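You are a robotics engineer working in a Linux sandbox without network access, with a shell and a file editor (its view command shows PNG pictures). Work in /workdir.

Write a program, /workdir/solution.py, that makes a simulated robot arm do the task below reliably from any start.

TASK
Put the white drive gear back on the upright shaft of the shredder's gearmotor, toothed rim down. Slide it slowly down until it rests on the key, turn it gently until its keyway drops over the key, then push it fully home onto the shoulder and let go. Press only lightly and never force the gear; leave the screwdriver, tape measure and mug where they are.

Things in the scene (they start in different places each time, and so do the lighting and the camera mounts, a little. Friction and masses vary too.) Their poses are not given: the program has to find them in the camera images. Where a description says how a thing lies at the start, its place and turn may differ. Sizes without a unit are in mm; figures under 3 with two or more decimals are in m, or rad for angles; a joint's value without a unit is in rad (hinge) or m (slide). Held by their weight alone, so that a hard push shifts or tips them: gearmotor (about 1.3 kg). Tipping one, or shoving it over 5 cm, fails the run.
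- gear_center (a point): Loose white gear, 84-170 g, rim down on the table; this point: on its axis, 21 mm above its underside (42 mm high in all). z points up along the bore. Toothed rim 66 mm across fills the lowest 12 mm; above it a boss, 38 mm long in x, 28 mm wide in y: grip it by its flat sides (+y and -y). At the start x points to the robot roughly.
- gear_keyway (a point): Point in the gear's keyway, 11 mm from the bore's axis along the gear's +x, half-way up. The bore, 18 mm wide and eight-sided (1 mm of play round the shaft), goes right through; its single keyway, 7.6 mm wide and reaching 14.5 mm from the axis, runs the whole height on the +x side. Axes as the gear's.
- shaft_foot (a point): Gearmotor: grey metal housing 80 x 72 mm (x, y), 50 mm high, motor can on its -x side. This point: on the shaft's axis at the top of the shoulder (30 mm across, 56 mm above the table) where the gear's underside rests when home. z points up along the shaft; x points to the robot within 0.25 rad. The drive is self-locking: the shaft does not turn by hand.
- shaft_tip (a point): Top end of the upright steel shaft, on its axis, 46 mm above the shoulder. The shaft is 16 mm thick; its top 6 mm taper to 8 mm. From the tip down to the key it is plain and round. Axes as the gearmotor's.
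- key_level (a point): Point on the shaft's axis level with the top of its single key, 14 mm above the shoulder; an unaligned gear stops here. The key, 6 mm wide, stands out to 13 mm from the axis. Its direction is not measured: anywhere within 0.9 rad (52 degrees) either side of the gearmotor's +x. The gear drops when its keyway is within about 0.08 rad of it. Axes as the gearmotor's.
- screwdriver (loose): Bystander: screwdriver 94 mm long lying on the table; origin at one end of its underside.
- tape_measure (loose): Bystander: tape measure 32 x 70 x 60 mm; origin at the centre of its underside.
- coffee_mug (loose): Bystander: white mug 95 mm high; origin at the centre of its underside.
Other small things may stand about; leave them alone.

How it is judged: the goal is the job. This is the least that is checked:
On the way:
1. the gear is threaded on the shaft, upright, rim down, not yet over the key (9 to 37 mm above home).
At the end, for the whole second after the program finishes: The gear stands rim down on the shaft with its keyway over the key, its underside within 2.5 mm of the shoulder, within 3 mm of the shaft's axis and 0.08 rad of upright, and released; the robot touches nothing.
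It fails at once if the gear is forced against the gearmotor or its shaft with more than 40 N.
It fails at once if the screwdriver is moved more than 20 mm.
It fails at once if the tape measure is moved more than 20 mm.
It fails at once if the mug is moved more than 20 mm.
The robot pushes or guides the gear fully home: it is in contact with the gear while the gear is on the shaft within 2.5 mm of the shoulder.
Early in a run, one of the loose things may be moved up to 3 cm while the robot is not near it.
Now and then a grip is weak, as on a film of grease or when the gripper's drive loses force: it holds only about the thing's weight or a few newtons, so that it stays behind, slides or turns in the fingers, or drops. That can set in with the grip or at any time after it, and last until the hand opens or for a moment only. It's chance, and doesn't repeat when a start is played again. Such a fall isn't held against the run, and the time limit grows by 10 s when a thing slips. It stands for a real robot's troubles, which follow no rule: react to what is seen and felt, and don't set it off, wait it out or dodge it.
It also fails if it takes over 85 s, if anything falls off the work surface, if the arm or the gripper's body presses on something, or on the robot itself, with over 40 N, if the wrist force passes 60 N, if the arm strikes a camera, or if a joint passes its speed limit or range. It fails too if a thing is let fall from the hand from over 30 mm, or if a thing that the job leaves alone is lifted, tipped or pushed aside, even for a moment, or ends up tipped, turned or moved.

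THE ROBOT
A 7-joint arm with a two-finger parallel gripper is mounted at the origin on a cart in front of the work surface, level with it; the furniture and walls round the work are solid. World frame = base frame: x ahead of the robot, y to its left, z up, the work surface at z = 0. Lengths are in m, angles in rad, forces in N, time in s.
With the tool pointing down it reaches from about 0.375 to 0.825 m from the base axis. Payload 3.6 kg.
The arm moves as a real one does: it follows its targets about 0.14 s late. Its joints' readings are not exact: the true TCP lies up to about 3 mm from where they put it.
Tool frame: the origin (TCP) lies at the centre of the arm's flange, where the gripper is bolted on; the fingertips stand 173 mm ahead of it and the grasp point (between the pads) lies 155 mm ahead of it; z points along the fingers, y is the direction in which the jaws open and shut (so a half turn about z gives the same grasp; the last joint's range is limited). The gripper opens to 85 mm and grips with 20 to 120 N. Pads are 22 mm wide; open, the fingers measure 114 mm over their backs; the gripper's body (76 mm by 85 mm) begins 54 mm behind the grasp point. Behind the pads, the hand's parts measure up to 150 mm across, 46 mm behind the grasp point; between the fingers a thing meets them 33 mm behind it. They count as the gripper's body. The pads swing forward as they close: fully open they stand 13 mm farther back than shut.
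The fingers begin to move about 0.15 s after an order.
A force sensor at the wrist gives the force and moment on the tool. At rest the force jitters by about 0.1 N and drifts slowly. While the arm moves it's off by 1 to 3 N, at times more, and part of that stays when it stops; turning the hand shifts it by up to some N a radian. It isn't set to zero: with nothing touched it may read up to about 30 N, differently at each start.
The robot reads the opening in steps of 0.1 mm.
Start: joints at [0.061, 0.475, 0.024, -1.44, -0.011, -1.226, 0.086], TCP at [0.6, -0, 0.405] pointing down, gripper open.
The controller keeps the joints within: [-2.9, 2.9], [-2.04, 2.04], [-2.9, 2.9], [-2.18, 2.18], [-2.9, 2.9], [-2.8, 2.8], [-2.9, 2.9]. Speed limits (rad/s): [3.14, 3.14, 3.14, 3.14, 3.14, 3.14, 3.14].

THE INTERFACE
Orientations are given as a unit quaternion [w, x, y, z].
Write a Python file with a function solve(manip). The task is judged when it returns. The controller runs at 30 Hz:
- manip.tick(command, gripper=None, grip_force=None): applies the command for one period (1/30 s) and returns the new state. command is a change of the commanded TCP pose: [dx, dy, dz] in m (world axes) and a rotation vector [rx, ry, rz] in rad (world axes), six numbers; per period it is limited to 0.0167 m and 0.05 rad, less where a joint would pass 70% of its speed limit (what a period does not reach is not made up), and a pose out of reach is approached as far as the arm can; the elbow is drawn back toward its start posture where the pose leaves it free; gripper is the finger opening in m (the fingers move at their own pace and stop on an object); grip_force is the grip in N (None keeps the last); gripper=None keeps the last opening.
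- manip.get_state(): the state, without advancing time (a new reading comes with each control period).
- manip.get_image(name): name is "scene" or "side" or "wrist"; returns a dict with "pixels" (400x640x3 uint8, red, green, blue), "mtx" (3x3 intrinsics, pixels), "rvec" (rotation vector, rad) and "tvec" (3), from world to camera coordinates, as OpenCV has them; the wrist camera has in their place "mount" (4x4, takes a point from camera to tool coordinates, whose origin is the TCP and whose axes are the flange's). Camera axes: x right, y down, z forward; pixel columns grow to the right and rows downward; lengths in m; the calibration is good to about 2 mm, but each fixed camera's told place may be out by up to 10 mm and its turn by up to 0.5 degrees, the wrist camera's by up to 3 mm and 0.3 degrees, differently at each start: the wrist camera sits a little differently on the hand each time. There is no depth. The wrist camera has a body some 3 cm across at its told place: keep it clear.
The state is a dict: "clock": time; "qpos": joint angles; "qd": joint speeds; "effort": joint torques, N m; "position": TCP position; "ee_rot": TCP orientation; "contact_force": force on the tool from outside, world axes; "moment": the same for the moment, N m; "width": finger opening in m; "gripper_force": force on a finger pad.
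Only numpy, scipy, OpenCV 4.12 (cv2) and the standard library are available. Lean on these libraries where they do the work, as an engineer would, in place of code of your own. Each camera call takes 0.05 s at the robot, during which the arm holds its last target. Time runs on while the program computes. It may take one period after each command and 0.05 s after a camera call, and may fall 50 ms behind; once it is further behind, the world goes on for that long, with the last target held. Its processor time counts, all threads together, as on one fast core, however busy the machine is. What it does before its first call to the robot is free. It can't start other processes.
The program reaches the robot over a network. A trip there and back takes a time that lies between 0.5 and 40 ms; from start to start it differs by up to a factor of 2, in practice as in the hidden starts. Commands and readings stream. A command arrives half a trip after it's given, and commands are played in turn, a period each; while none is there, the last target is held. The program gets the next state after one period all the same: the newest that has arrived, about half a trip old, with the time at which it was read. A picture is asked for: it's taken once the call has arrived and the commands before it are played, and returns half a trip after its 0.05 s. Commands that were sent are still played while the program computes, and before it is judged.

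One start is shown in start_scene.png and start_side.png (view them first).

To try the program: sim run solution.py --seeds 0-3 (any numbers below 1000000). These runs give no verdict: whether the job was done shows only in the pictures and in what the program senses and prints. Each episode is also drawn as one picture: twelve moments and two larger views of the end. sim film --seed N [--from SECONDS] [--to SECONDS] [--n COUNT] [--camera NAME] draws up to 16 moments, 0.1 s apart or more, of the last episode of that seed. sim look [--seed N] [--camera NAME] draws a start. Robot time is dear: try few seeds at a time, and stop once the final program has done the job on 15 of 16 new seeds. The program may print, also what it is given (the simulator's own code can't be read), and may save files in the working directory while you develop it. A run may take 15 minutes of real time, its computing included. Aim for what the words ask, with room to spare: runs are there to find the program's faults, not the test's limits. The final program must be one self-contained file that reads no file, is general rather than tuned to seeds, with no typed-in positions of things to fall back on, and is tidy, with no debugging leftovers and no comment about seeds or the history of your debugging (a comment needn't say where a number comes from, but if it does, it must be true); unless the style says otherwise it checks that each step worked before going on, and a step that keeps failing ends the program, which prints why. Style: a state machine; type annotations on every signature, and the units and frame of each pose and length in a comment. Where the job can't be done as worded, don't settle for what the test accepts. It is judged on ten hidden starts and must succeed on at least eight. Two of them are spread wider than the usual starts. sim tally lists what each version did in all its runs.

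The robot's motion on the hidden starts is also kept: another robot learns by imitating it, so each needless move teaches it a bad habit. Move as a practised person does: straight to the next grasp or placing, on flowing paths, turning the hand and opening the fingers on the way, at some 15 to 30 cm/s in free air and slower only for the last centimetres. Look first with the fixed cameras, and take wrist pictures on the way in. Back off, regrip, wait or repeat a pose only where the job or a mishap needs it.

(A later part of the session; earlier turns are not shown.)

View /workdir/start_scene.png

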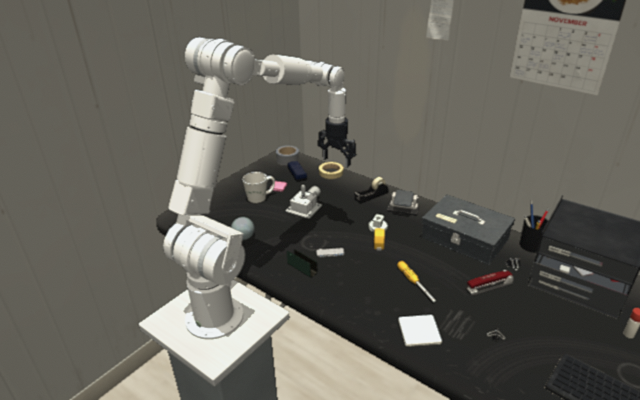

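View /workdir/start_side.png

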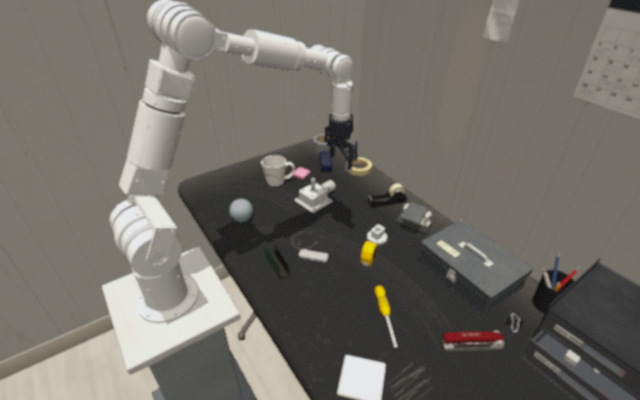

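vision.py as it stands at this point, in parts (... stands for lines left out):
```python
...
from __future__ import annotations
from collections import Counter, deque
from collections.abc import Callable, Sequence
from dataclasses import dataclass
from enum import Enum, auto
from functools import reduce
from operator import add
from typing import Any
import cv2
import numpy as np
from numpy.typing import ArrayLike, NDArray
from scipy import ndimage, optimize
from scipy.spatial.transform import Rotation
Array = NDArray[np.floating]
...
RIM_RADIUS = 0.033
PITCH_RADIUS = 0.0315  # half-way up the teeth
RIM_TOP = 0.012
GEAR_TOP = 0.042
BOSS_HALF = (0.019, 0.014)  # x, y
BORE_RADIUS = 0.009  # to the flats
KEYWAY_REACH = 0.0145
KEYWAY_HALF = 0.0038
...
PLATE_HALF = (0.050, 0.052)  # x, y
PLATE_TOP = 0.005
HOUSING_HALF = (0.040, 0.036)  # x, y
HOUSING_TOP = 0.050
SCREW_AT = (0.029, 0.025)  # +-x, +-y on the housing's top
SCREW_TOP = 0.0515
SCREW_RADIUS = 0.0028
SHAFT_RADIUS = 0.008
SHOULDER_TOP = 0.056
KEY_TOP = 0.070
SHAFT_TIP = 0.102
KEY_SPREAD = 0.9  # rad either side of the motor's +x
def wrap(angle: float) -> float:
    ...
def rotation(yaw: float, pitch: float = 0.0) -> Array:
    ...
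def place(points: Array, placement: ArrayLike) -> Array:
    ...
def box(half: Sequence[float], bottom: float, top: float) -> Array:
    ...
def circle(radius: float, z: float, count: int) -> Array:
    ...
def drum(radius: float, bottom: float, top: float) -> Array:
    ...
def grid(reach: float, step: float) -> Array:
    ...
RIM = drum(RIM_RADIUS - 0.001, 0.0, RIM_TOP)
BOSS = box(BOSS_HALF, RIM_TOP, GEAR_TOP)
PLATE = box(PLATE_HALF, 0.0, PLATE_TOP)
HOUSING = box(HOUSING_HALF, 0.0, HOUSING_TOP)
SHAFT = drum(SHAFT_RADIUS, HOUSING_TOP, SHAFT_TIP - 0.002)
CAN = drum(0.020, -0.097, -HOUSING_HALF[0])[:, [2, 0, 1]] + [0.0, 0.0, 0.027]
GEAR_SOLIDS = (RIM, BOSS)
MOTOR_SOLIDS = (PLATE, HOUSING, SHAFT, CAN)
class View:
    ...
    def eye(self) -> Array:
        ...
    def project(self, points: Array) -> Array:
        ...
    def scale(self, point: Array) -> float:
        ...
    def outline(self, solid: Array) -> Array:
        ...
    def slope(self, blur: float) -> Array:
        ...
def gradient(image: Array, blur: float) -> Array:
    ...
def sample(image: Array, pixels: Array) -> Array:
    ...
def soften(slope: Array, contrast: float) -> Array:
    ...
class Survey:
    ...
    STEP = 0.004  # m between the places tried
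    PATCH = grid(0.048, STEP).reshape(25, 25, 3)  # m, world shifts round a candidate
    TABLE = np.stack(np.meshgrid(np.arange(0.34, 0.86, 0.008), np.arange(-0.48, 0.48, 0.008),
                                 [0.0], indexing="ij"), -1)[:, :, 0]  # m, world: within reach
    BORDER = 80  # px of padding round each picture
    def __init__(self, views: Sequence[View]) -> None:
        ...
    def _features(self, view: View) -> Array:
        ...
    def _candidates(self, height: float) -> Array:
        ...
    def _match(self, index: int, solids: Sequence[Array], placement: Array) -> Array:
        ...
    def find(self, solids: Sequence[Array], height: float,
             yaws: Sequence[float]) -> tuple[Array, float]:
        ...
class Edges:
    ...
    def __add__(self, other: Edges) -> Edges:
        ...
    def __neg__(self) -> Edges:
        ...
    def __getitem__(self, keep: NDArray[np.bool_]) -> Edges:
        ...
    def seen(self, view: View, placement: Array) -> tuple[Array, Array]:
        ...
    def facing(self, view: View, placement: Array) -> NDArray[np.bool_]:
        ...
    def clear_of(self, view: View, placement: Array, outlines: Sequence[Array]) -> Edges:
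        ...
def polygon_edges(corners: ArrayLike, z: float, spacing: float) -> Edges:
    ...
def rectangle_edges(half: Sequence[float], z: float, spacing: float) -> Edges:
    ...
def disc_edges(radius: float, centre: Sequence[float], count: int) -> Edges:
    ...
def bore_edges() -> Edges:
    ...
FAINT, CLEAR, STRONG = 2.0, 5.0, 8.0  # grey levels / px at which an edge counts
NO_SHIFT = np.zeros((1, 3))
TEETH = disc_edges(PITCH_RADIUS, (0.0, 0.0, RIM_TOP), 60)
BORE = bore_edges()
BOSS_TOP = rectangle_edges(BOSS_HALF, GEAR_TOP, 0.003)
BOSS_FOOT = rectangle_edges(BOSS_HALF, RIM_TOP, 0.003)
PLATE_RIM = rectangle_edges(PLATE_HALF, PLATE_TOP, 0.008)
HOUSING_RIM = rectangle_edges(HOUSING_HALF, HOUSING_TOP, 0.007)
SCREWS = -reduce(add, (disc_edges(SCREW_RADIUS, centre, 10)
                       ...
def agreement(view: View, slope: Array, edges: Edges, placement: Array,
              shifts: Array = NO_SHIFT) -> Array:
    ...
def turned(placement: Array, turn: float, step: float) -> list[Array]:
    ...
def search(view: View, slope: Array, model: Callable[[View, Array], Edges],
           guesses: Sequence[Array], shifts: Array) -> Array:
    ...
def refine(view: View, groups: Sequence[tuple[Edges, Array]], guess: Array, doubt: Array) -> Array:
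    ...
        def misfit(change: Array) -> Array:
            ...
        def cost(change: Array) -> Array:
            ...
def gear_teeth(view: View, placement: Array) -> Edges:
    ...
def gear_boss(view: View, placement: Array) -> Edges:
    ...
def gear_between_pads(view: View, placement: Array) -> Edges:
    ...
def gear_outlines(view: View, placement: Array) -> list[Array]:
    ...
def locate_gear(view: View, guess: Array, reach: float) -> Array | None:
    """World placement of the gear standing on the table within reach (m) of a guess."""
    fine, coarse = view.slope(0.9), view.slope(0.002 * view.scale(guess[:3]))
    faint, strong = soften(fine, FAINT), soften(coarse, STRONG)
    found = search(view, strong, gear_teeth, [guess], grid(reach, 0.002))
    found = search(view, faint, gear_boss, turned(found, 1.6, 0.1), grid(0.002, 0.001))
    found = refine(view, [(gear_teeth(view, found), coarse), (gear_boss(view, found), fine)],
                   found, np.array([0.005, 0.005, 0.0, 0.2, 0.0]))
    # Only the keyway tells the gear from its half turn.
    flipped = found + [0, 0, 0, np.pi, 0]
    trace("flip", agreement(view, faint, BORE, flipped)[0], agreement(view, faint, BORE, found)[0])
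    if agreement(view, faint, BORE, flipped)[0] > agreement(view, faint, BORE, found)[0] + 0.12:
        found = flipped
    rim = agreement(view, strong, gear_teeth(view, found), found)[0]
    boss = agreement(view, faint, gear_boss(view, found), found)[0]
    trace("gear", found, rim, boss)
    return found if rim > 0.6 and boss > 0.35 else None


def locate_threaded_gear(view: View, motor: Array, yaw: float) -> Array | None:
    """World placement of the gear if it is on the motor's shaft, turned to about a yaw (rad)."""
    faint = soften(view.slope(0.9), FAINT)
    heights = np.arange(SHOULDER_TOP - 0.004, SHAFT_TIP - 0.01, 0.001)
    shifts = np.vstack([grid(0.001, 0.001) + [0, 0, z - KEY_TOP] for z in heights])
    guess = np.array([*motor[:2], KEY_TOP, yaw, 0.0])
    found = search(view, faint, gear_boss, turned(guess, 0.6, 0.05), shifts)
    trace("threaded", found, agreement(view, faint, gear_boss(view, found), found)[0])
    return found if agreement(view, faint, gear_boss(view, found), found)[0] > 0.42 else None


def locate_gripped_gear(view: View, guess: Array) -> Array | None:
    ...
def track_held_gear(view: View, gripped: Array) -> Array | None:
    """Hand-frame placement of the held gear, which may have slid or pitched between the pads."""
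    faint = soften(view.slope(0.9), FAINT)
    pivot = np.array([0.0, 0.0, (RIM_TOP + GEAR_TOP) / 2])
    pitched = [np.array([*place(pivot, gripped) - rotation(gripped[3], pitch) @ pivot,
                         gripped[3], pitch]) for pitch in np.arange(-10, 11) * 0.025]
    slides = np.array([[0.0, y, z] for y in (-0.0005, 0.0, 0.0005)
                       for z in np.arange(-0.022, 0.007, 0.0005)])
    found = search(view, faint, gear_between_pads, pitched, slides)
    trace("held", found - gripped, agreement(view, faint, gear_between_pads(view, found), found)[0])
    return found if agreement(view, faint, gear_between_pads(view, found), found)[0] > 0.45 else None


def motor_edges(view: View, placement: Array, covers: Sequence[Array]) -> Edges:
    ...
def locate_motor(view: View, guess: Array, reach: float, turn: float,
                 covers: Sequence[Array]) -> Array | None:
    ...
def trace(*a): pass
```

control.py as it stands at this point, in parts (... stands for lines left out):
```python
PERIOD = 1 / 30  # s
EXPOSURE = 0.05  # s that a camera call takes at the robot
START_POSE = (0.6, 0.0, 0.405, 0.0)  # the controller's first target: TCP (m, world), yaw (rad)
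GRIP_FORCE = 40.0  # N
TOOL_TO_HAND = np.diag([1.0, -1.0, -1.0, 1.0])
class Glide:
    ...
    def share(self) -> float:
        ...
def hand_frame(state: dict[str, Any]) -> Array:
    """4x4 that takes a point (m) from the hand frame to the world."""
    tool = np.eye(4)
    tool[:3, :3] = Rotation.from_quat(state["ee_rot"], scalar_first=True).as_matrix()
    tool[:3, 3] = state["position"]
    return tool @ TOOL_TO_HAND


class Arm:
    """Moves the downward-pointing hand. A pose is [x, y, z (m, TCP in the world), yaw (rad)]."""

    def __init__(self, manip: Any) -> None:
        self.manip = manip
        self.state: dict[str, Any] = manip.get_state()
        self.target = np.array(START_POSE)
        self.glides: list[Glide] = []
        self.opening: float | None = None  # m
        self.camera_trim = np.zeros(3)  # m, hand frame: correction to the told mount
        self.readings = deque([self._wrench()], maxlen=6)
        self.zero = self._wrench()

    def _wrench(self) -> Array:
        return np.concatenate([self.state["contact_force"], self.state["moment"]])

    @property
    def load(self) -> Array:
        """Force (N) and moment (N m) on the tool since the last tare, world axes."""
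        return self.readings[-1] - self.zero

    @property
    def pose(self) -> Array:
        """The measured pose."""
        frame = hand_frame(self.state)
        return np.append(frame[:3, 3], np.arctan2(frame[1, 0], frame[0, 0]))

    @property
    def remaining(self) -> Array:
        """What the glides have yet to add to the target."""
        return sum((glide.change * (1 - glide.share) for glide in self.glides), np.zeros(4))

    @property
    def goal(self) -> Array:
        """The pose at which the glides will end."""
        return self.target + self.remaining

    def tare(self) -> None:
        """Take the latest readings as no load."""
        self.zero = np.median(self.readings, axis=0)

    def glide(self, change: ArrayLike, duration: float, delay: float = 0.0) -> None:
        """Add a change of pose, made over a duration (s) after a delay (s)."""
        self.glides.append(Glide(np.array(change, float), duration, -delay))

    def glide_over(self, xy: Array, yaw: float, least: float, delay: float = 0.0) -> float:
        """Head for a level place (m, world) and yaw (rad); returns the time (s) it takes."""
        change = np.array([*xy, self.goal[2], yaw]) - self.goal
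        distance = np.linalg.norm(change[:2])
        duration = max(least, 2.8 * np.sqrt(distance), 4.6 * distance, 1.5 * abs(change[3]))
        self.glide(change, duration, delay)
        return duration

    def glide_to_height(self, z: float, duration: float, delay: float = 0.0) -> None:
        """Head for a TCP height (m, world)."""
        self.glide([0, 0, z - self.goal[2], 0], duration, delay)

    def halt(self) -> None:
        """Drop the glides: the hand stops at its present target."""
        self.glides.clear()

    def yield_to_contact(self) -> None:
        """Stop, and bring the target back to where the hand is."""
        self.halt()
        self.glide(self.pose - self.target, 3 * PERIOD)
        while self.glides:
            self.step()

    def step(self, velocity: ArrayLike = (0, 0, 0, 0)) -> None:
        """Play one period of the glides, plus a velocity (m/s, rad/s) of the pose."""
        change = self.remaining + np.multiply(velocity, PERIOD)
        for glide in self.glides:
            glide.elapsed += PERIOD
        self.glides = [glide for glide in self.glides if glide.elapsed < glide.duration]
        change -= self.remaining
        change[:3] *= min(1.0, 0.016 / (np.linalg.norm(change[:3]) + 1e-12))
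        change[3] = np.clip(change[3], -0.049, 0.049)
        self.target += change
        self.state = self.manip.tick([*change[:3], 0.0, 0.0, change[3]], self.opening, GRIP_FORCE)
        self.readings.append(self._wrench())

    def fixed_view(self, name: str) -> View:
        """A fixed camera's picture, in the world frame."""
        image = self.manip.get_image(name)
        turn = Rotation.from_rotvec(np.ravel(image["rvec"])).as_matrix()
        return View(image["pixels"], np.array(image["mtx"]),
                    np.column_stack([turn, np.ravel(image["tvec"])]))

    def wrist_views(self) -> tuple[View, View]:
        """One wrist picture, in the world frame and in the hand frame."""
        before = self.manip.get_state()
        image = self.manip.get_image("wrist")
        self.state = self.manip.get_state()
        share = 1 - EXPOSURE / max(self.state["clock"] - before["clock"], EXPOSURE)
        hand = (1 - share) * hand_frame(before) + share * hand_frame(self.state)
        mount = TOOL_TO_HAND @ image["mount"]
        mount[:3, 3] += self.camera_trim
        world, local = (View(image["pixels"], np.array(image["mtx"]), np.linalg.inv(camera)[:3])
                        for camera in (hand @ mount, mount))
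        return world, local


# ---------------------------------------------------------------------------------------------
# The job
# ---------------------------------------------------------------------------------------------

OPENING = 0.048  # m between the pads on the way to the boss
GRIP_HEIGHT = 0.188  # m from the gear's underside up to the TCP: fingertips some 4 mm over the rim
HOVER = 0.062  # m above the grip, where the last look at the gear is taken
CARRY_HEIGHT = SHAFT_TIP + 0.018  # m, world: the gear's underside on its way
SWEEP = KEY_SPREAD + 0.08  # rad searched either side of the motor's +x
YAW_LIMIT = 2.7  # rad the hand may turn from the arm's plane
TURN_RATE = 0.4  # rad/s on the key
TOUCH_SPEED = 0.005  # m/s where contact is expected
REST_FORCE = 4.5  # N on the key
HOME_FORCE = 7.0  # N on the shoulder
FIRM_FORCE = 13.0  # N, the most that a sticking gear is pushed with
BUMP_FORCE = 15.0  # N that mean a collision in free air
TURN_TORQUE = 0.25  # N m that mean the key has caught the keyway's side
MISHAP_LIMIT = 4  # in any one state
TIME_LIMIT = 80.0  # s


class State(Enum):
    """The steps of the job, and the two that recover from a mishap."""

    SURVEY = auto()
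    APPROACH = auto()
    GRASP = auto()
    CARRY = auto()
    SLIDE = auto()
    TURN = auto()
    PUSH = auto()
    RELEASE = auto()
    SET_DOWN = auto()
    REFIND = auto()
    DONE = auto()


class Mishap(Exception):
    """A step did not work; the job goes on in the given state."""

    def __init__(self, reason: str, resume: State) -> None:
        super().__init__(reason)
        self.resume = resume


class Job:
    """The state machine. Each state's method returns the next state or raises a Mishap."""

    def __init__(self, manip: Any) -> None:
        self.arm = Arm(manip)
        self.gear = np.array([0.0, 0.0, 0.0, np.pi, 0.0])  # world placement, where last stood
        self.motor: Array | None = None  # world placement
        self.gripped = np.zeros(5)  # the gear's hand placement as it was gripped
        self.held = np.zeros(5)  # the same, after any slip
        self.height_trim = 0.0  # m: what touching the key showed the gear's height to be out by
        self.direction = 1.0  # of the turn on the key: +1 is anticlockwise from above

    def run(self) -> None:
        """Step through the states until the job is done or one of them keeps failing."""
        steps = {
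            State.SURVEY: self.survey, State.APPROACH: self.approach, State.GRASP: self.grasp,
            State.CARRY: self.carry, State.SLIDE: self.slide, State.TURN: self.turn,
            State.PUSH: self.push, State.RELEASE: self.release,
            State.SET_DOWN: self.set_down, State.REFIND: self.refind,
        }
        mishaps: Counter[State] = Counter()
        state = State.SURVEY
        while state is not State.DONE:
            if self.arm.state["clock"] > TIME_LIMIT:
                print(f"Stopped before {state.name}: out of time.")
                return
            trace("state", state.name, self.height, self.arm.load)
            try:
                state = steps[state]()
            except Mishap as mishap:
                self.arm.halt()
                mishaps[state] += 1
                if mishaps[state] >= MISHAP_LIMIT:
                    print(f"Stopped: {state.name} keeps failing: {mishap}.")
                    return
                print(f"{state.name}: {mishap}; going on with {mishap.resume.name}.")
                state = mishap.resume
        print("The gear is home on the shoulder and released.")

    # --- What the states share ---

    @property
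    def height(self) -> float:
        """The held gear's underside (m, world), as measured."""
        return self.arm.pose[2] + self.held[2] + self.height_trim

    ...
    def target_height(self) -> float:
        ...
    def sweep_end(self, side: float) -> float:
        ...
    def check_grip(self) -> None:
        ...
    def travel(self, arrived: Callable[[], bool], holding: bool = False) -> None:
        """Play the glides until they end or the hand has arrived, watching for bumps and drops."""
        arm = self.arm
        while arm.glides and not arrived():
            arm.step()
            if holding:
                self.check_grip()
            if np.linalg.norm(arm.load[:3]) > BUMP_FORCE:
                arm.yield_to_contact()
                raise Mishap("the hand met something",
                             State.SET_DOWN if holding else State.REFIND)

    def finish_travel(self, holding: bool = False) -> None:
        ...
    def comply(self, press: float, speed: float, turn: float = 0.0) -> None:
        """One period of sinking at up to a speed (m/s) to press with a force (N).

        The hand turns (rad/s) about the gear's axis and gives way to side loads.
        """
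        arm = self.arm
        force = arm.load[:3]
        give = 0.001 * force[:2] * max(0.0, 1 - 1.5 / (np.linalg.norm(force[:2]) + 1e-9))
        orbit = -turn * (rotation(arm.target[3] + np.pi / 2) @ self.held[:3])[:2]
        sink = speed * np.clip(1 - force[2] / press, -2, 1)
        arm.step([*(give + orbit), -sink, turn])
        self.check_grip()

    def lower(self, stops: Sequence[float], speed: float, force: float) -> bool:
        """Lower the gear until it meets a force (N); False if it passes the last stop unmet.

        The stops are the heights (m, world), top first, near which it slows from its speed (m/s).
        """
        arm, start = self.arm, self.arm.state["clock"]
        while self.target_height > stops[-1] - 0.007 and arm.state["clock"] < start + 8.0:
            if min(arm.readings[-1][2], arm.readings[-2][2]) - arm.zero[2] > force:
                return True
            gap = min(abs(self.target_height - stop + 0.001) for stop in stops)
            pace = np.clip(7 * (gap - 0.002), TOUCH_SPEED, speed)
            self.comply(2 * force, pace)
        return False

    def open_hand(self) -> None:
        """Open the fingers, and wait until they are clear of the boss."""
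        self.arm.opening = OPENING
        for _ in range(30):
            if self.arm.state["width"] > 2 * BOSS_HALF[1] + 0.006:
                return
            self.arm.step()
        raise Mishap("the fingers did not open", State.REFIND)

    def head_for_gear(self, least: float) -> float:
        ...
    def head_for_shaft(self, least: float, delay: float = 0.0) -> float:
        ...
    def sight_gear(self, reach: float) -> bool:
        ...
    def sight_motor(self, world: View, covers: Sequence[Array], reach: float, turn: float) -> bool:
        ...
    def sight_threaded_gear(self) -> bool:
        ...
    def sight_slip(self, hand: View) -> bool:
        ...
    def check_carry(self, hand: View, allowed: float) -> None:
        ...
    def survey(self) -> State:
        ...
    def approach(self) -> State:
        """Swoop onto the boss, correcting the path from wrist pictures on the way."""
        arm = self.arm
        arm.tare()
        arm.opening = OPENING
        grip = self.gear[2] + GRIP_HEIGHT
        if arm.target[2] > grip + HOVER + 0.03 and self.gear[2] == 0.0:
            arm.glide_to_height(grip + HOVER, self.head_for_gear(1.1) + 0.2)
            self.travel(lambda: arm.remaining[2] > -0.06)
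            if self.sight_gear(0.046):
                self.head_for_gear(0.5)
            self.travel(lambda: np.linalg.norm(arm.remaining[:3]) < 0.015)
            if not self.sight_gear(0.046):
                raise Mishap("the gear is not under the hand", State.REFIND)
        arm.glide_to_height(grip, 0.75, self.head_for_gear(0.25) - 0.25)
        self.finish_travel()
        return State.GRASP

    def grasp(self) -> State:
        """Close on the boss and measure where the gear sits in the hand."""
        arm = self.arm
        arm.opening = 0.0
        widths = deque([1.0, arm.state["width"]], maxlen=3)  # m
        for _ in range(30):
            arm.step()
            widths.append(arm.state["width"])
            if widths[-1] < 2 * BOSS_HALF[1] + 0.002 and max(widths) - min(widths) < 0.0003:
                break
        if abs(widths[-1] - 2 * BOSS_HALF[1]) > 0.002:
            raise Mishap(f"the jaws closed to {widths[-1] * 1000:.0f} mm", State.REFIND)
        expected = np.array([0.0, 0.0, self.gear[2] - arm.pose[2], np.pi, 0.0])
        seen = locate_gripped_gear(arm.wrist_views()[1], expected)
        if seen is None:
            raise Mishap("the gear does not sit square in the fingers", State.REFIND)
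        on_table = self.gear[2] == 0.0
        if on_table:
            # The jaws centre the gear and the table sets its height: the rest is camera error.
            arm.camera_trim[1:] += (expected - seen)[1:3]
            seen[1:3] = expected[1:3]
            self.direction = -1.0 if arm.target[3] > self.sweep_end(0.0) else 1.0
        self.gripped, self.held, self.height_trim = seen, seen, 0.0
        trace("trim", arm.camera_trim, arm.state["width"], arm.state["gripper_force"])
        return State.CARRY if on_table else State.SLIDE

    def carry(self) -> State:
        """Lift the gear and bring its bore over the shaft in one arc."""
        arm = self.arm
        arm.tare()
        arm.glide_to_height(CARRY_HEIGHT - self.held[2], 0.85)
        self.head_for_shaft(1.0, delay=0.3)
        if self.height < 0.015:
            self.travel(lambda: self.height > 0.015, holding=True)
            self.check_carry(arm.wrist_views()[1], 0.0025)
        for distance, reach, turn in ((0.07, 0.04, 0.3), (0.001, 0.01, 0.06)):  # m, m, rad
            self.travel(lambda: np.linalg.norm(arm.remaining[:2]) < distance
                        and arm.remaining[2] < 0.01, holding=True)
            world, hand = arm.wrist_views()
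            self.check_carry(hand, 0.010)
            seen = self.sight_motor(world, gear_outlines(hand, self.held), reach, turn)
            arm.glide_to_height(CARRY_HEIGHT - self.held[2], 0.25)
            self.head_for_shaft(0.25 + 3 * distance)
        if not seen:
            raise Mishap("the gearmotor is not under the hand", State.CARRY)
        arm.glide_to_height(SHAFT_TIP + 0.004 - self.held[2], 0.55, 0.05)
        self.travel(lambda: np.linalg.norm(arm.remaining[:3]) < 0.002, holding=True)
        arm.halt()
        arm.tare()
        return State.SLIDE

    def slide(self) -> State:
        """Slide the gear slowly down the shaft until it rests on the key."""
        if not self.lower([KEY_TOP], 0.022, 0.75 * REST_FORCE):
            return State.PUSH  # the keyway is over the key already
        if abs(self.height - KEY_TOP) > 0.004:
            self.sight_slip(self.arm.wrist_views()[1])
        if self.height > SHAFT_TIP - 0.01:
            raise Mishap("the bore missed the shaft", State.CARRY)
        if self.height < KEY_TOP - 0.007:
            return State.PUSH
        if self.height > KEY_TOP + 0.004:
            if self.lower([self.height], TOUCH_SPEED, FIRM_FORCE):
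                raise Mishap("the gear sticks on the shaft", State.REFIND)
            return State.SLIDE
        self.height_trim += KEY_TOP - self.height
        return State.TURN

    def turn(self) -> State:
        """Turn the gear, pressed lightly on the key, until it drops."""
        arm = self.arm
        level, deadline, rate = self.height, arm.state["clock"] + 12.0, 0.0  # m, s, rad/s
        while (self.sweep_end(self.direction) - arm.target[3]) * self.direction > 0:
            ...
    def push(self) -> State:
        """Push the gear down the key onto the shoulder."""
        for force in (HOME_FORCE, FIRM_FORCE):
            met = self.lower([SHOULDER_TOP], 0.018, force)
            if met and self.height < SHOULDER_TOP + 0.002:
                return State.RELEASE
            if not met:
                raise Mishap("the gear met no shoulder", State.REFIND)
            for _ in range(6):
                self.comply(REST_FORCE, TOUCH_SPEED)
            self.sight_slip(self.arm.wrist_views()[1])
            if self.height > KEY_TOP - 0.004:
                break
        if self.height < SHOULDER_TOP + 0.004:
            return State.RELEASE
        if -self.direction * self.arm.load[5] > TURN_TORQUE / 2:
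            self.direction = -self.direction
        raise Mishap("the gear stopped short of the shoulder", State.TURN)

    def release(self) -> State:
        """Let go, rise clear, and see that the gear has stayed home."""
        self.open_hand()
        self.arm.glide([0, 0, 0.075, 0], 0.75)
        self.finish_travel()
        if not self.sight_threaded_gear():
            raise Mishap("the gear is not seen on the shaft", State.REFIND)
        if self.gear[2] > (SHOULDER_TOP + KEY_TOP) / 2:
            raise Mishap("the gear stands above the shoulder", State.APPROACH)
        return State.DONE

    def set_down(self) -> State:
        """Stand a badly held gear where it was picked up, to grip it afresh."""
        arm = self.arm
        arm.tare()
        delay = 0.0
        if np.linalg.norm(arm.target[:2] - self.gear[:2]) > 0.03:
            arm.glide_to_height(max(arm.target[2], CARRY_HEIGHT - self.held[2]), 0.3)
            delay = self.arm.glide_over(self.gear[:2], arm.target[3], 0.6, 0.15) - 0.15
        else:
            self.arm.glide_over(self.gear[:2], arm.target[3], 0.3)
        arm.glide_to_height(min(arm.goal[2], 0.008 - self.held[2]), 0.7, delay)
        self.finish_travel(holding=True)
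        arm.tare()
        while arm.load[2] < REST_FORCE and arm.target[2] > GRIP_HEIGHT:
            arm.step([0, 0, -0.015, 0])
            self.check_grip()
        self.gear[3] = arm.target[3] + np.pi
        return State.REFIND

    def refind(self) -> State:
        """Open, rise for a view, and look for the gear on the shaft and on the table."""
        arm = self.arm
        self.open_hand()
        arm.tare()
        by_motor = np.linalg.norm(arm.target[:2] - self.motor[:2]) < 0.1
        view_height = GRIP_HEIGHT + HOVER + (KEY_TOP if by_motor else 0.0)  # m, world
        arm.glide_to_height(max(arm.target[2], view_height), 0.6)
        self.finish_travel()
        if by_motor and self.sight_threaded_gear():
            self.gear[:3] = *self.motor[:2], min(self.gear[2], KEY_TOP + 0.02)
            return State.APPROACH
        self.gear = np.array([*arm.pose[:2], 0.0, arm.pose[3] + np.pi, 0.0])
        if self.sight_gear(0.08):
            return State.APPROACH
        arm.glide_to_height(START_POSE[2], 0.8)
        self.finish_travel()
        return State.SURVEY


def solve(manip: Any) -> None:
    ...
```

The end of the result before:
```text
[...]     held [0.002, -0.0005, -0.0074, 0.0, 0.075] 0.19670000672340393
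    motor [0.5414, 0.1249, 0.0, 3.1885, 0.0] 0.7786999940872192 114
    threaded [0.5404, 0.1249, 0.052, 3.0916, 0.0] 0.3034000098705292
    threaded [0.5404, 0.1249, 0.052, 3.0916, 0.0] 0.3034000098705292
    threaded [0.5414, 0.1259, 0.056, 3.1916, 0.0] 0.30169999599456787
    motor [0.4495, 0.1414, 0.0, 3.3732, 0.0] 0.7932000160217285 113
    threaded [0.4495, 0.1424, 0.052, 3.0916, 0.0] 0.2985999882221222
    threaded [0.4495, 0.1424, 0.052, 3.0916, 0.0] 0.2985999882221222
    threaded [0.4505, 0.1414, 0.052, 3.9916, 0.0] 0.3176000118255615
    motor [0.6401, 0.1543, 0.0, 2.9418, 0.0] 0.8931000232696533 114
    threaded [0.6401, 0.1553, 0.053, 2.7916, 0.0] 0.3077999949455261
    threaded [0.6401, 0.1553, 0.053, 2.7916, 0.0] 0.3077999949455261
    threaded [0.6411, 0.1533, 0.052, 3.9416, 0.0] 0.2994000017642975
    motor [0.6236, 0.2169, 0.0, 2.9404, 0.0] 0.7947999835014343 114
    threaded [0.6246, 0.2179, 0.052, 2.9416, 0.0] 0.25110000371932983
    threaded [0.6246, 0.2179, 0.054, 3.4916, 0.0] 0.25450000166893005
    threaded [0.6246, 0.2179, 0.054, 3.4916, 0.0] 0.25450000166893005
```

```bash
cd /workdir; cat > ed.py <<'E'
def ed(f,*pairs):
    s=open(f).read()
    for a,b in pairs:
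        assert s.count(a)==1,(s.count(a),a)
        s=s.replace(a,b)
    open(f,'w').write(s)
E
python3 - <<'E'
from ed import ed
ed('vision.py',('''    trace("held", found - gripped, agreement(view, faint, gear_between_pads(view, found), found)[0])
    return found if agreement(view, faint, gear_between_pads(view, found), found)[0] > 0.45 else None
''','''    moved, unmoved = (agreement(view, faint, gear_between_pads(view, at), at)[0]
                      for at in (found, gripped))
    trace("held", found - gripped, moved, unmoved)
    if moved < 0.45:
        return None
    return found if moved > unmoved + 0.1 else gripped
'''),('''    trace("flip", agreement(view, faint, BORE, flipped)[0], agreement(view, faint, BORE, found)[0])
''',''),
('''    return found if agreement(view, faint, gear_boss(view, found), found)[0] > 0.42 else None
''','''    if agreement(view, faint, gear_boss(view, found), found)[0] < 0.42:
        return None
    # Unless it has stuck higher up, it stands on the key or on the shoulder.
    seat = min(SHOULDER_TOP, KEY_TOP, key=lambda z: abs(z - found[2]))
    return np.array([*motor[:2], seat if found[2] < KEY_TOP + 0.007 else found[2], *found[3:]])
'''))
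ed('control.py',
(" and self.gear[2] == 0.0:"," and self.on_table:"),
('''        on_table = self.gear[2] == 0.0
        if on_table:''','''        if self.on_table:'''),("State.CARRY if on_table","State.CARRY if self.on_table"),
('''    @property
    def height(self)''','''    @property
    def on_table(self) -> bool:
        """Whether the gear last stood on the table rather than on the shaft."""
        return self.gear[2] < HOUSING_TOP

    @property
    def height(self)'''),
('''        arm = self.arm
        arm.tare()
        arm.glide_to_height(CARRY''','''        arm = self.arm
        arm.glide_to_height(CARRY'''),
('''        arm.tare()
        delay = 0.0''','''        delay = 0.0'''),
('''        self.open_hand()
        arm.tare()
''','''        self.open_hand()
'''),
('''        if abs(self.height - KEY_TOP) > 0.004:
            self.sight_slip(self.arm.wrist_views()[1])
        if self.height > SHAFT_TIP - 0.01:
            raise Mishap("the bore missed the shaft", State.CARRY)
        if self.height < KEY_TOP - 0.007:
            return State.PUSH
        if self.height > KEY_TOP + 0.004:
            if self.lower([self.height], TOUCH_SPEED, FIRM_FORCE):
                raise Mishap("the gear sticks on the shaft", State.REFIND)
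            return State.SLIDE
        self.height_trim += KEY_TOP - self.height
        return State.TURN
''','''        if abs(self.height - KEY_TOP) > 0.004:
            self.ease_off()
            self.sight_slip(self.arm.wrist_views()[1])
        if self.height < KEY_TOP - 0.007:
            return State.PUSH
        if self.height < KEY_TOP + 0.004:
            self.height_trim += KEY_TOP - self.height
            return State.TURN
        # It drags on the taper or the shaft: creep on while the hand gives way sideways.
        if not self.lower(self.height, TOUCH_SPEED, FIRM_FORCE):
            return State.SLIDE
        self.ease_off()
        if self.height > SHAFT_TIP - 0.007:
            raise Mishap("the bore missed the shaft", State.CARRY)
        if self.height < KEY_TOP + 0.004:
            return State.SLIDE
        raise Mishap("the gear sticks on the shaft", State.REFIND)
'''),
("self.lower([KEY_TOP]","self.lower(KEY_TOP"),("self.lower([SHOULDER_TOP]","self.lower(SHOULDER_TOP"),
("stops: Sequence[float], speed","stop: float, speed"),("passes the last stop unmet","passes the stop unmet"),
("The stops are the heights (m, world), top first, near which it slows from its speed (m/s).","The stop is the height (m, world) near which it slows down from its speed (m/s)."),
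("stops[-1] - 0.007","stop - 0.007"),("min(abs(self.target_height - stop + 0.001) for stop in stops)","abs(self.target_height - stop + 0.001)"),
('''    def open_hand(''','''    def ease_off(self) -> None:
        """Back off until the gear is only resting."""
        for _ in range(15):
            if self.arm.load[2] < REST_FORCE:
                return
            self.comply(REST_FORCE / 2, TOUCH_SPEED)

    def open_hand('''),
('''            for _ in range(6):
                self.comply(REST_FORCE, TOUCH_SPEED)
''','''            self.ease_off()
'''),
('''        if not self.sight_threaded_gear():
            raise Mishap("the gear is not seen on the shaft", State.REFIND)
        if self.gear[2] > (SHOULDER_TOP + KEY_TOP) / 2:
''','''        if not self.sight_threaded_gear():
            print("The gear was felt to be home, but the last picture is too faint to confirm it.")
        elif self.gear[2] > SHOULDER_TOP:
'''),
('''            self.gear[:3] = *self.motor[:2], min(self.gear[2], KEY_TOP + 0.02)
''',''))
E
rm data/run_*; cat vision.py control.py rec.py > dev.py; sim run dev.py --seeds 0,1,4,5,6,7 | cut -c1-200
```

```text
seed 0: ran (12.66 s, 0.14 s of it while the program computed)
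  peaks (forces smoothed over 0.04 s; joint_speed as a share of its limit): {'wrist_N': 11.54, 'joint_speed': 0.24}
  printed:
     0.00 p-1 state SURVEY 0.4043 [0.0, 0.0, 0.0, 0.0, 0.0, 0.0]
     0.00 p1 survey [0.632, 0.088, 0.0, 2.9416, 0.0] 0.8714
     0.00 p1 survey [0.456, -0.12, 0.0, 3.1416, 0.0] 0.9009
     0.00 p2 gear [0.4609, -0.1165, 0.0, 1.8988, 0.0] 0.5559999942779541 0.20080000162124634
     0.00 p2 state APPROACH 0.4043 [0.0, 0.0, 0.0, 0.0, 0.0, 0.0]
     1.12 p3 gear [0.4569, -0.1212, 0.0, 3.0337, 0.0] 0.8820000290870667 0.3167000114917755
     1.48 p4 gear [0.4558, -0.1208, 0.0, 2.9517, 0.0] 0.9214000105857849 0.6586999893188477
     2.33 p4 state GRASP 0.1924 [1.0155, 0.6138, -0.5964, 0.0169, 0.0176, 0.0193]
     2.73 p5 gripped [0.001, -0.0, -0.1863, 3.1416, 0.0] 0.8361999988555908
     2.73 p5 trim [0.0, 0.0, -0.0019] 0.0274 41.3963
     2.73 p5 state CARRY 0.0 [0.9216, -0.1589, 9.4433, 0.0001, 0.1012, 0.0153]
     3.19 p6 held [0.0, 0.0, 0.0005, 0.0, 0.0] 0.8399999737739563 0.832099974155426
     4.08 p7 held [0.0, 0.0, 0.0, 0.0, 0.0] 0.8518000245094299 0.8518000245094299
     4.08 p7 motor [0.6346, 0.0907, 0.0, 2.9079, 0.0] 0.7491000294685364 102
     4.58 p8 held [0.0, 0.0, 0.0, 0.0, 0.0] 0.8769000172615051 0.8769000172615051
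     4.58 p8 motor [0.6354, 0.0897, 0.0, 2.9065, 0.0] 0.8418999910354614 76
     5.10 p8 state SLIDE 0.1134 [-0.6614, 0.0915, -0.5237, -0.0006, 0.0122, 0.0003]
     7.53 p8 state TURN 0.07 [0.2025, 0.4227, 4.2902, 0.0404, 0.0052, -0.0118]
     9.07 p8 state PUSH 0.0688 [1.4534, 0.541, -0.1101, 0.0013, 0.0102, 0.0224]
    10.30 p8 state RELEASE 0.0563 [-1.1857, 1.0907, 9.3159, 0.1428, 0.5594, 0.0084]
    11.30 p9 motor [0.6359, 0.0906, 0.0, 2.9085, 0.0] 0.8382999897003174 67
    11.30 p9 threaded [0.6369, 0.0906, 0.052, 3.4928, 0.0] 0.7419000267982483
    The gear is home on the shoulder and released.
    /workdir/data/run_2224009_6.pkl
seed 1: ran (13.74 s, 0.12 s of it while the program computed)
  peaks (forces smoothed over 0.04 s; joint_speed as a share of its limit): {'wrist_N': 19.39, 'joint_speed': 0.47}
  printed:
     0.00 p-1 state SURVEY 0.4043 [0.0, 0.0, 0.0, 0.0, 0.0, 0.0]
     0.00 p1 survey [0.452, 0.14, 0.0, 3.3416, 0.0] 0.8198
     0.00 p1 survey [0.588, -0.192, 0.0, 3.1416, 0.0] 0.8839
     0.00 p2 gear [0.5847, -0.1882, 0.0, 3.1181, 0.0] 0.9480999708175659 0.9695000052452087
     0.00 p2 state APPROACH 0.4043 [0.0, 0.0, 0.0, 0.0, 0.0, 0.0]
     1.11 p3 gear [0.5839, -0.1888, 0.0, 3.1138, 0.0] 0.9325000047683716 0.8830999732017517
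     1.48 p4 gear [0.5838, -0.1892, 0.0, 3.1069, 0.0] 0.9004999995231628 0.7541999816894531
     2.31 p4 state GRASP 0.1915 [0.0999, -0.2219, -0.1061, -0.0291, 0.022, 0.0115]
     2.71 p5 gripped [0.0009, 0.003, -0.1874, 3.1416, 0.0] 0.8529000282287598
     2.71 p5 trim [0.0, -0.003, -0.0007] 0.0274 40.886
     2.71 p5 state CARRY 0.0 [-0.199, -0.4318, 8.9384, -0.0306, 0.0495, -0.0069]
     3.17 p6 held [-0.0007, 0.0, 0.001, 0.0, -0.025] 0.9453999996185303 0.8930000066757202
     4.28 p7 held [0.0, 0.0, 0.0, 0.0, 0.0] 0.935699999332428 0.935699999332428
     4.28 p7 motor [0.454, 0.1322, 0.0, 3.3349, 0.0] 0.3617999851703644 44
     4.78 p8 held [0.0, 0.0, 0.0005, 0.0, 0.0] 0.9595000147819519 0.9577000141143799
     4.78 p8 motor [0.452, 0.1403, 0.0, 3.3788, 0.0] 0.9534000158309937 56
     5.30 p8 state SLIDE 0.1149 [-0.0914, -0.5276, 0.147, 0.0002, -0.0015, 0.0006]
     7.50 p8 state TURN 0.07 [-1.1105, -0.4735, 5.7629, -0.0526, 0.2457, -0.0037]
    10.23 p8 state PUSH 0.0687 [1.862, 0.0343, 0.1273, -0.0353, 0.0239, -0.0632]
    11.37 p8 state RELEASE 0.0562 [0.0587, -0.1539, 9.2628, -0.1182, 0.3596, -0.0688]
    12.37 p9 motor [0.451, 0.1406, 0.0, 3.3726, 0.0] 0.9154999852180481 61
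    12.37 p9 threaded [0.451, 0.1416, 0.052, 2.9832, 0.0] 0.8647000193595886
    The gear is home on the shoulder and released.
    /workdir/data/run_2224024_1.pkl
seed 4: ran (13.77 s, 0.15 s of it while the program computed)
  peaks (forces smoothed over 0.04 s; joint_speed as a share of its limit): {'wrist_N': 16.49, 'joint_speed': 0.43}
  printed:
     0.00 p-1 state SURVEY 0.4043 [0.0, 0.0, 0.0, 0.0, 0.0, 0.0]
     0.00 p1 survey [0.616, 0.22, 0.0, 2.9416, 0.0] 0.8254
     0.00 p1 survey [0.62, -0.176, 0.0, 3.1416, 0.0] 0.8775
     0.00 p2 gear [0.6288, -0.1769, 0.0, 3.8222, 0.0] 0.9535999894142151 0.9290000200271606
     0.00 p2 state APPROACH 0.4043 [0.0, 0.0, 0.0, 0.0, 0.0, 0.0]
     1.12 p3 gear [0.6295, -0.1799, 0.0, 3.8483, 0.0] 0.9319000244140625 0.6621999740600586
     1.46 p4 gear [0.6275, -0.1792, 0.0, 3.8452, 0.0] 0.9171000123023987 0.7210999727249146
     2.29 p4 state GRASP 0.1911 [1.083, -0.3199, -0.5467, -0.008, 0.0012, -0.0651]
     2.69 p5 gripped [0.0011, 0.0011, -0.1892, 3.1416, 0.0] 0.9521999955177307
     2.69 p5 trim [0.0, -0.0011, 0.0015] 0.0274 41.2211
     2.69 p5 state CARRY 0.0 [1.4048, -1.2013, 6.6402, -0.0064, 0.0709, -0.0624]
     3.16 p6 held [-0.0007, 0.0, 0.0005, 0.0, -0.025] 0.9664000272750854 0.9659000039100647
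     4.39 p7 held [0.0, 0.0005, -0.0005, 0.0, 0.0] 0.9717000126838684 0.9715999960899353
     4.39 p7 motor [0.6235, 0.2155, 0.0, 2.9406, 0.0] 0.9297000169754028 104
     4.92 p8 held [0.0, 0.0005, -0.0005, 0.0, 0.0] 0.975600004196167 0.9753999710083008
     4.92 p8 motor [0.6242, 0.216, 0.0, 2.9408, 0.0] 0.9264000058174133 64
     5.44 p8 state SLIDE 0.1139 [0.0073, 0.2252, 0.0879, 0.0139, -0.0111, 0.0001]
     7.74 p8 state TURN 0.07 [0.4844, 0.2038, 3.8781, 0.0456, 0.0505, -0.0048]
    10.14 p8 state PUSH 0.0687 [-0.7462, 1.0998, -0.3005, 0.0136, 0.0097, 0.0519]
    11.41 p8 state RELEASE 0.0562 [-2.1089, 1.0778, 10.3929, -0.0138, 0.1626, 0.0458]
    12.41 p9 motor [0.6248, 0.2163, 0.0, 2.9393, 0.0] 0.7940000295639038 74
    12.41 p9 threaded [0.6238, 0.2173, 0.052, 3.1652, 0.0] 0.6406999826431274
    The gear is home on the shoulder and released.
    /workdir/data/run_2224021_13.pkl
seed 5: ran (11.65 s, 0.15 s of it while the program computed)
  peaks (forces smoothed over 0.04 s; joint_speed as a share of its limit): {'wrist_N': 13.85, 'joint_speed': 0.4}
  printed:
     0.00 p-1 state SURVEY 0.4043 [0.0, 0.0, 0.0, 0.0, 0.0, 0.0]
     0.00 p1 survey [0.604, 0.044, 0.0, 3.1416, 0.0] 0.8343
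     0.00 p1 survey [0.596, -0.224, 0.0, 3.1416, 0.0] 0.8883
     0.00 p2 gear [0.5977, -0.2279, 0.0, 2.7865, 0.0] 0.9598000049591064 0.8919000029563904
     0.00 p2 state APPROACH 0.4043 [0.0, 0.0, 0.0, 0.0, 0.0, 0.0]
     1.21 p3 gear [0.5965, -0.2287, 0.0, 2.8124, 0.0] 0.9424999952316284 0.8346999883651733
     1.61 p4 gear [0.5961, -0.2303, 0.0, 2.767, 0.0] 0.9192000031471252 0.6241999864578247
     2.44 p4 state GRASP 0.1915 [0.6015, -0.3841, -0.4984, -0.0134, -0.0063, -0.2399]
     2.84 p5 gripped [0.0004, 0.0003, -0.1886, 3.1416, 0.0] 0.9578999876976013
     2.84 p5 trim [0.0, -0.0003, 0.0008] 0.0274 41.2859
     2.84 p5 state CARRY -0.0 [0.2953, -0.7786, 9.2657, 0.0267, -0.0, -0.2325]
     3.31 p6 held [-0.0007, 0.0, 0.0005, 0.0, -0.025] 0.9678999781608582 0.9664999842643738
     4.24 p7 held [0.0007, -0.0, 0.0005, 0.0, 0.025] 0.9557999968528748 0.9409000277519226
     4.24 p7 motor [0.6071, 0.0379, 0.0, 3.0367, 0.0] 0.5799000263214111 65
     4.71 p8 held [0.0, 0.0005, -0.0005, 0.0, 0.0] 0.9732000231742859 0.972000002861023
     4.71 p8 motor [0.6072, 0.0386, 0.0, 3.044, 0.0] 0.917900025844574 52
     5.24 p8 state SLIDE 0.1144 [-0.1564, -0.3631, -0.0074, -0.0039, -0.0151, -0.0148]
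     8.31 p8 state PUSH 0.0649 [-0.1633, -0.398, 0.0197, -0.0578, 0.0172, 0.0064]
     9.28 p8 state RELEASE 0.056 [-2.4027, -1.9249, 10.3065, -0.3119, 0.4153, 0.0221]
    10.28 p9 motor [0.6073, 0.039, 0.0, 3.0423, 0.0] 0.9021000266075134 64
    10.28 p9 threaded [0.6073, 0.04, 0.052, 1.9635, 0.0] 0.6822999715805054
    The gear is home on the shoulder and released.
    /workdir/data/run_2223999_2.pkl
seed 6: ran (20.1 s, 0.16 s of it while the program computed)
  peaks (forces smoothed over 0.04 s; joint_speed as a share of its limit): {'wrist_N': 20.3, 'joint_speed': 0.52}
  printed:
     0.00 p-1 state SURVEY 0.4043 [0.0, 0.0, 0.0, 0.0, 0.0, 0.0]
     0.00 p1 survey [0.484, 0.192, 0.0, 3.1416, 0.0] 0.81
     0.00 p1 survey [0.632, -0.08, 0.0, 3.1416, 0.0] 0.9035
     0.00 p2 gear [0.6171, -0.0973, 0.0, 3.1195, 0.0] 0.9562000036239624 0.8177000284194946
     0.00 p2 state APPROACH 0.4043 [0.0, 0.0, 0.0, 0.0, 0.0, 0.0]
     1.07 p3 gear [0.617, -0.0989, 0.0, 3.0741, 0.0] 0.9442999958992004 0.78329998254776
     1.41 p4 gear [0.6165, -0.098, 0.0, 3.0825, 0.0] 0.926800012588501 0.7645000219345093
     2.23 p4 state GRASP 0.1911 [0.0336, -0.1973, -0.73, 0.0017, 0.0028, -0.0301]
     2.63 p5 gripped [0.0005, 0.0002, -0.1868, 3.1416, 0.0] 0.9889000058174133
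     2.63 p5 trim [0.0, -0.0002, -0.0013] 0.0273 41.1723
     2.63 p5 state CARRY -0.0 [0.0421, 0.1239, 6.554, 0.0219, 0.0413, -0.0241]
     3.10 p6 held [-0.0027, 0.0005, -0.0219, 0.0, -0.1] 0.8434000015258789 -0.42750000953674316
    CARRY: the gear slipped in the fingers; going on with SET_DOWN.
     3.10 p6 state SET_DOWN 0.0102 [0.0678, 1.03, -0.6752, 0.0083, 0.0087, -0.0221]
    SET_DOWN: the gear left the fingers; going on with REFIND.
     3.19 p6 state REFIND 0.0171 [0.2836, 1.1036, 2.3881, -0.0122, -0.0138, -0.0233]
     4.19 p7 gear [0.6153, -0.0976, 0.0, 3.0993, 0.0] 0.909600019454956 0.7587000131607056
     4.19 p7 state APPROACH 0.0412 [0.4393, 0.1163, 0.064, 0.0009, -0.0069, -0.0097]
     5.03 p7 state GRASP -0.0167 [-0.2335, 0.4868, -0.0816, 0.0002, 0.0122, -0.0021]
     5.42 p8 gripped [0.0001, -0.0, -0.1878, 3.1416, 0.0] 0.9837999939918518
     5.42 p8 trim [0.0, -0.0002, -0.0015] 0.0273 41.1992
     5.42 p8 state CARRY 0.0 [-0.0971, 0.7669, 12.5878, 0.1694, 0.0236, -0.0041]
     5.88 p9 held [-0.0007, 0.0, 0.0005, 0.0, -0.025] 0.9876000285148621 0.9778000116348267
     6.92 p10 held [0.0, 0.0, 0.0, 0.0, 0.0] 0.9472000002861023 0.9472000002861023
     6.92 p10 motor [0.4689, 0.1541, 0.0, 2.8067, 0.0] 0.13819999992847443 33
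     7.41 p11 held [0.0, 0.0005, 0.0, 0.0, 0.0] 0.9890999794006348 0.9883999824523926
     7.41 p11 motor [0.4824, 0.1801, 0.0, 3.2557, 0.0] 0.226500004529953 63
    CARRY: the gearmotor is not under the hand; going on with CARRY.
     7.41 p11 state CARRY 0.1196 [1.4633, -1.5563, 0.0353, -0.0037, -0.0154, 0.0539]
     7.41 p12 held [0.0, 0.0005, 0.0, 0.0, 0.0] 0.9890999794006348 0.9883000254631042
     7.41 p12 motor [0.473, 0.1754, 0.0, 3.0869, 0.0] 0.9347000122070312 65
     7.93 p13 held [0.0, 0.0005, 0.0, 0.0, 0.0] 0.9896000027656555 0.9884999990463257
     7.93 p13 motor [0.4726, 0.1747, 0.0, 3.0877, 0.0] 0.9265000224113464 64
     8.47 p13 state SLIDE 0.1147 [-0.0959, 0.1345, -0.1997, -0.0002, 0.0013, 0.0031]
    10.67 p13 state TURN 0.07 [-1.0175, -0.2517, 5.6576, -0.0793, 0.2718, -0.0034]
    16.53 p13 state PUSH 0.0688 [-2.3446, -0.2765, 0.6489, -0.382, -0.1731, 0.2671]
    17.73 p13 state RELEASE 0.056 [-2.5061, 0.975, 9.3084, -0.1836, -0.0472, 0.2657]
    18.73 p14 motor [0.4693, 0.1753, 0.0, 3.0827, 0.0] 0.9257000088691711 64
    18.73 p14 threaded [0.4683, 0.1763, 0.054, 3.9436, 0.0] 0.7735000252723694
    The gear is home on the shoulder and released.
    /workdir/data/run_2224418_6.pkl
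seed 7: ran (15.65 s, 0.16 s of it while the program computed)
  peaks (forces smoothed over 0.04 s; joint_speed as a share of its limit): {'wrist_N': 21.0, 'joint_speed': 0.43}
  printed:
     0.00 p-1 state SURVEY 0.4043 [0.0, 0.0, 0.0, 0.0, 0.0, 0.0]
     0.00 p1 survey [0.612, 0.188, 0.0, 3.1416, 0.0] 0.816
     0.00 p1 survey [0.564, -0.24, 0.0, 3.1416, 0.0] 0.8595
     0.00 p2 gear [0.5676, -0.246, 0.0, 3.8042, 0.0] 0.9557999968528748 0.9646999835968018
     0.00 p2 state APPROACH 0.4043 [0.0, 0.0, 0.0, 0.0, 0.0, 0.0]
     1.24 p3 gear [0.5667, -0.2454, 0.0, 3.8063, 0.0] 0.9273999929428101 0.737500011920929
     1.63 p4 gear [0.5641, -0.247, 0.0, 3.8278, 0.0] 0.8855999708175659 0.625
     2.47 p4 state GRASP 0.1912 [-0.6906, 0.7516, -0.2258, 0.0175, 0.0367, 0.0752]
     2.87 p5 gripped [0.0009, 0.002, -0.1874, 3.1416, 0.0] 0.9379000067710876
     2.87 p5 trim [0.0, -0.002, -0.0004] 0.0274 40.7995
     2.87 p5 state CARRY -0.0 [-0.4031, 0.3354, 2.8568, 0.0181, 0.0895, 0.0655]
     3.33 p6 held [0.0, 0.0, 0.0, 0.0, 0.0] 0.9402999877929688 0.9402999877929688
     4.72 p7 held [0.0, 0.0, 0.0, 0.0, 0.0] 0.9369999766349792 0.9369999766349792
     4.72 p7 motor [0.6415, 0.1952, 0.0, 3.0167, 0.0] 0.7718999981880188 103
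     5.26 p8 held [0.0, 0.0, 0.0, 0.0, 0.0] 0.944599986076355 0.944599986076355
     5.26 p8 motor [0.6424, 0.192, 0.0, 3.0148, 0.0] 0.8891000151634216 68
     5.78 p8 state SLIDE 0.1142 [-0.1111, 0.0778, 0.6815, 0.0082, -0.0314, -0.0013]
     8.18 p8 state TURN 0.07 [0.1733, 1.3363, 4.8073, 0.2921, 0.058, 0.0098]
    12.02 p8 state PUSH 0.0687 [1.4297, -1.2365, -0.1226, -0.0441, -0.0548, -0.1299]
    13.28 p8 state RELEASE 0.0562 [-3.4499, -1.5615, 11.7736, -0.1632, 0.9133, -0.1441]
    14.28 p9 motor [0.6431, 0.1942, 0.0, 3.0147, 0.0] 0.9204000234603882 61
    14.28 p9 threaded [0.6431, 0.1932, 0.055, 2.7146, 0.0] 0.5932999849319458
    The gear is home on the shoulder and released.
    /workdir/data/run_2224241_3.pkl
seed 0 drawn, picture: /workdir/pics/film_20_0.png
seed 1 drawn, picture: /workdir/pics/film_20_1.png
seed 4 drawn, picture: /workdir/pics/film_20_4.png
seed 5 drawn, picture: /workdir/pics/film_20_5.png
seed 6 drawn, picture: /workdir/pics/film_20_6.png
seed 7 drawn, picture: /workdir/pics/film_20_7.png
6 run
```

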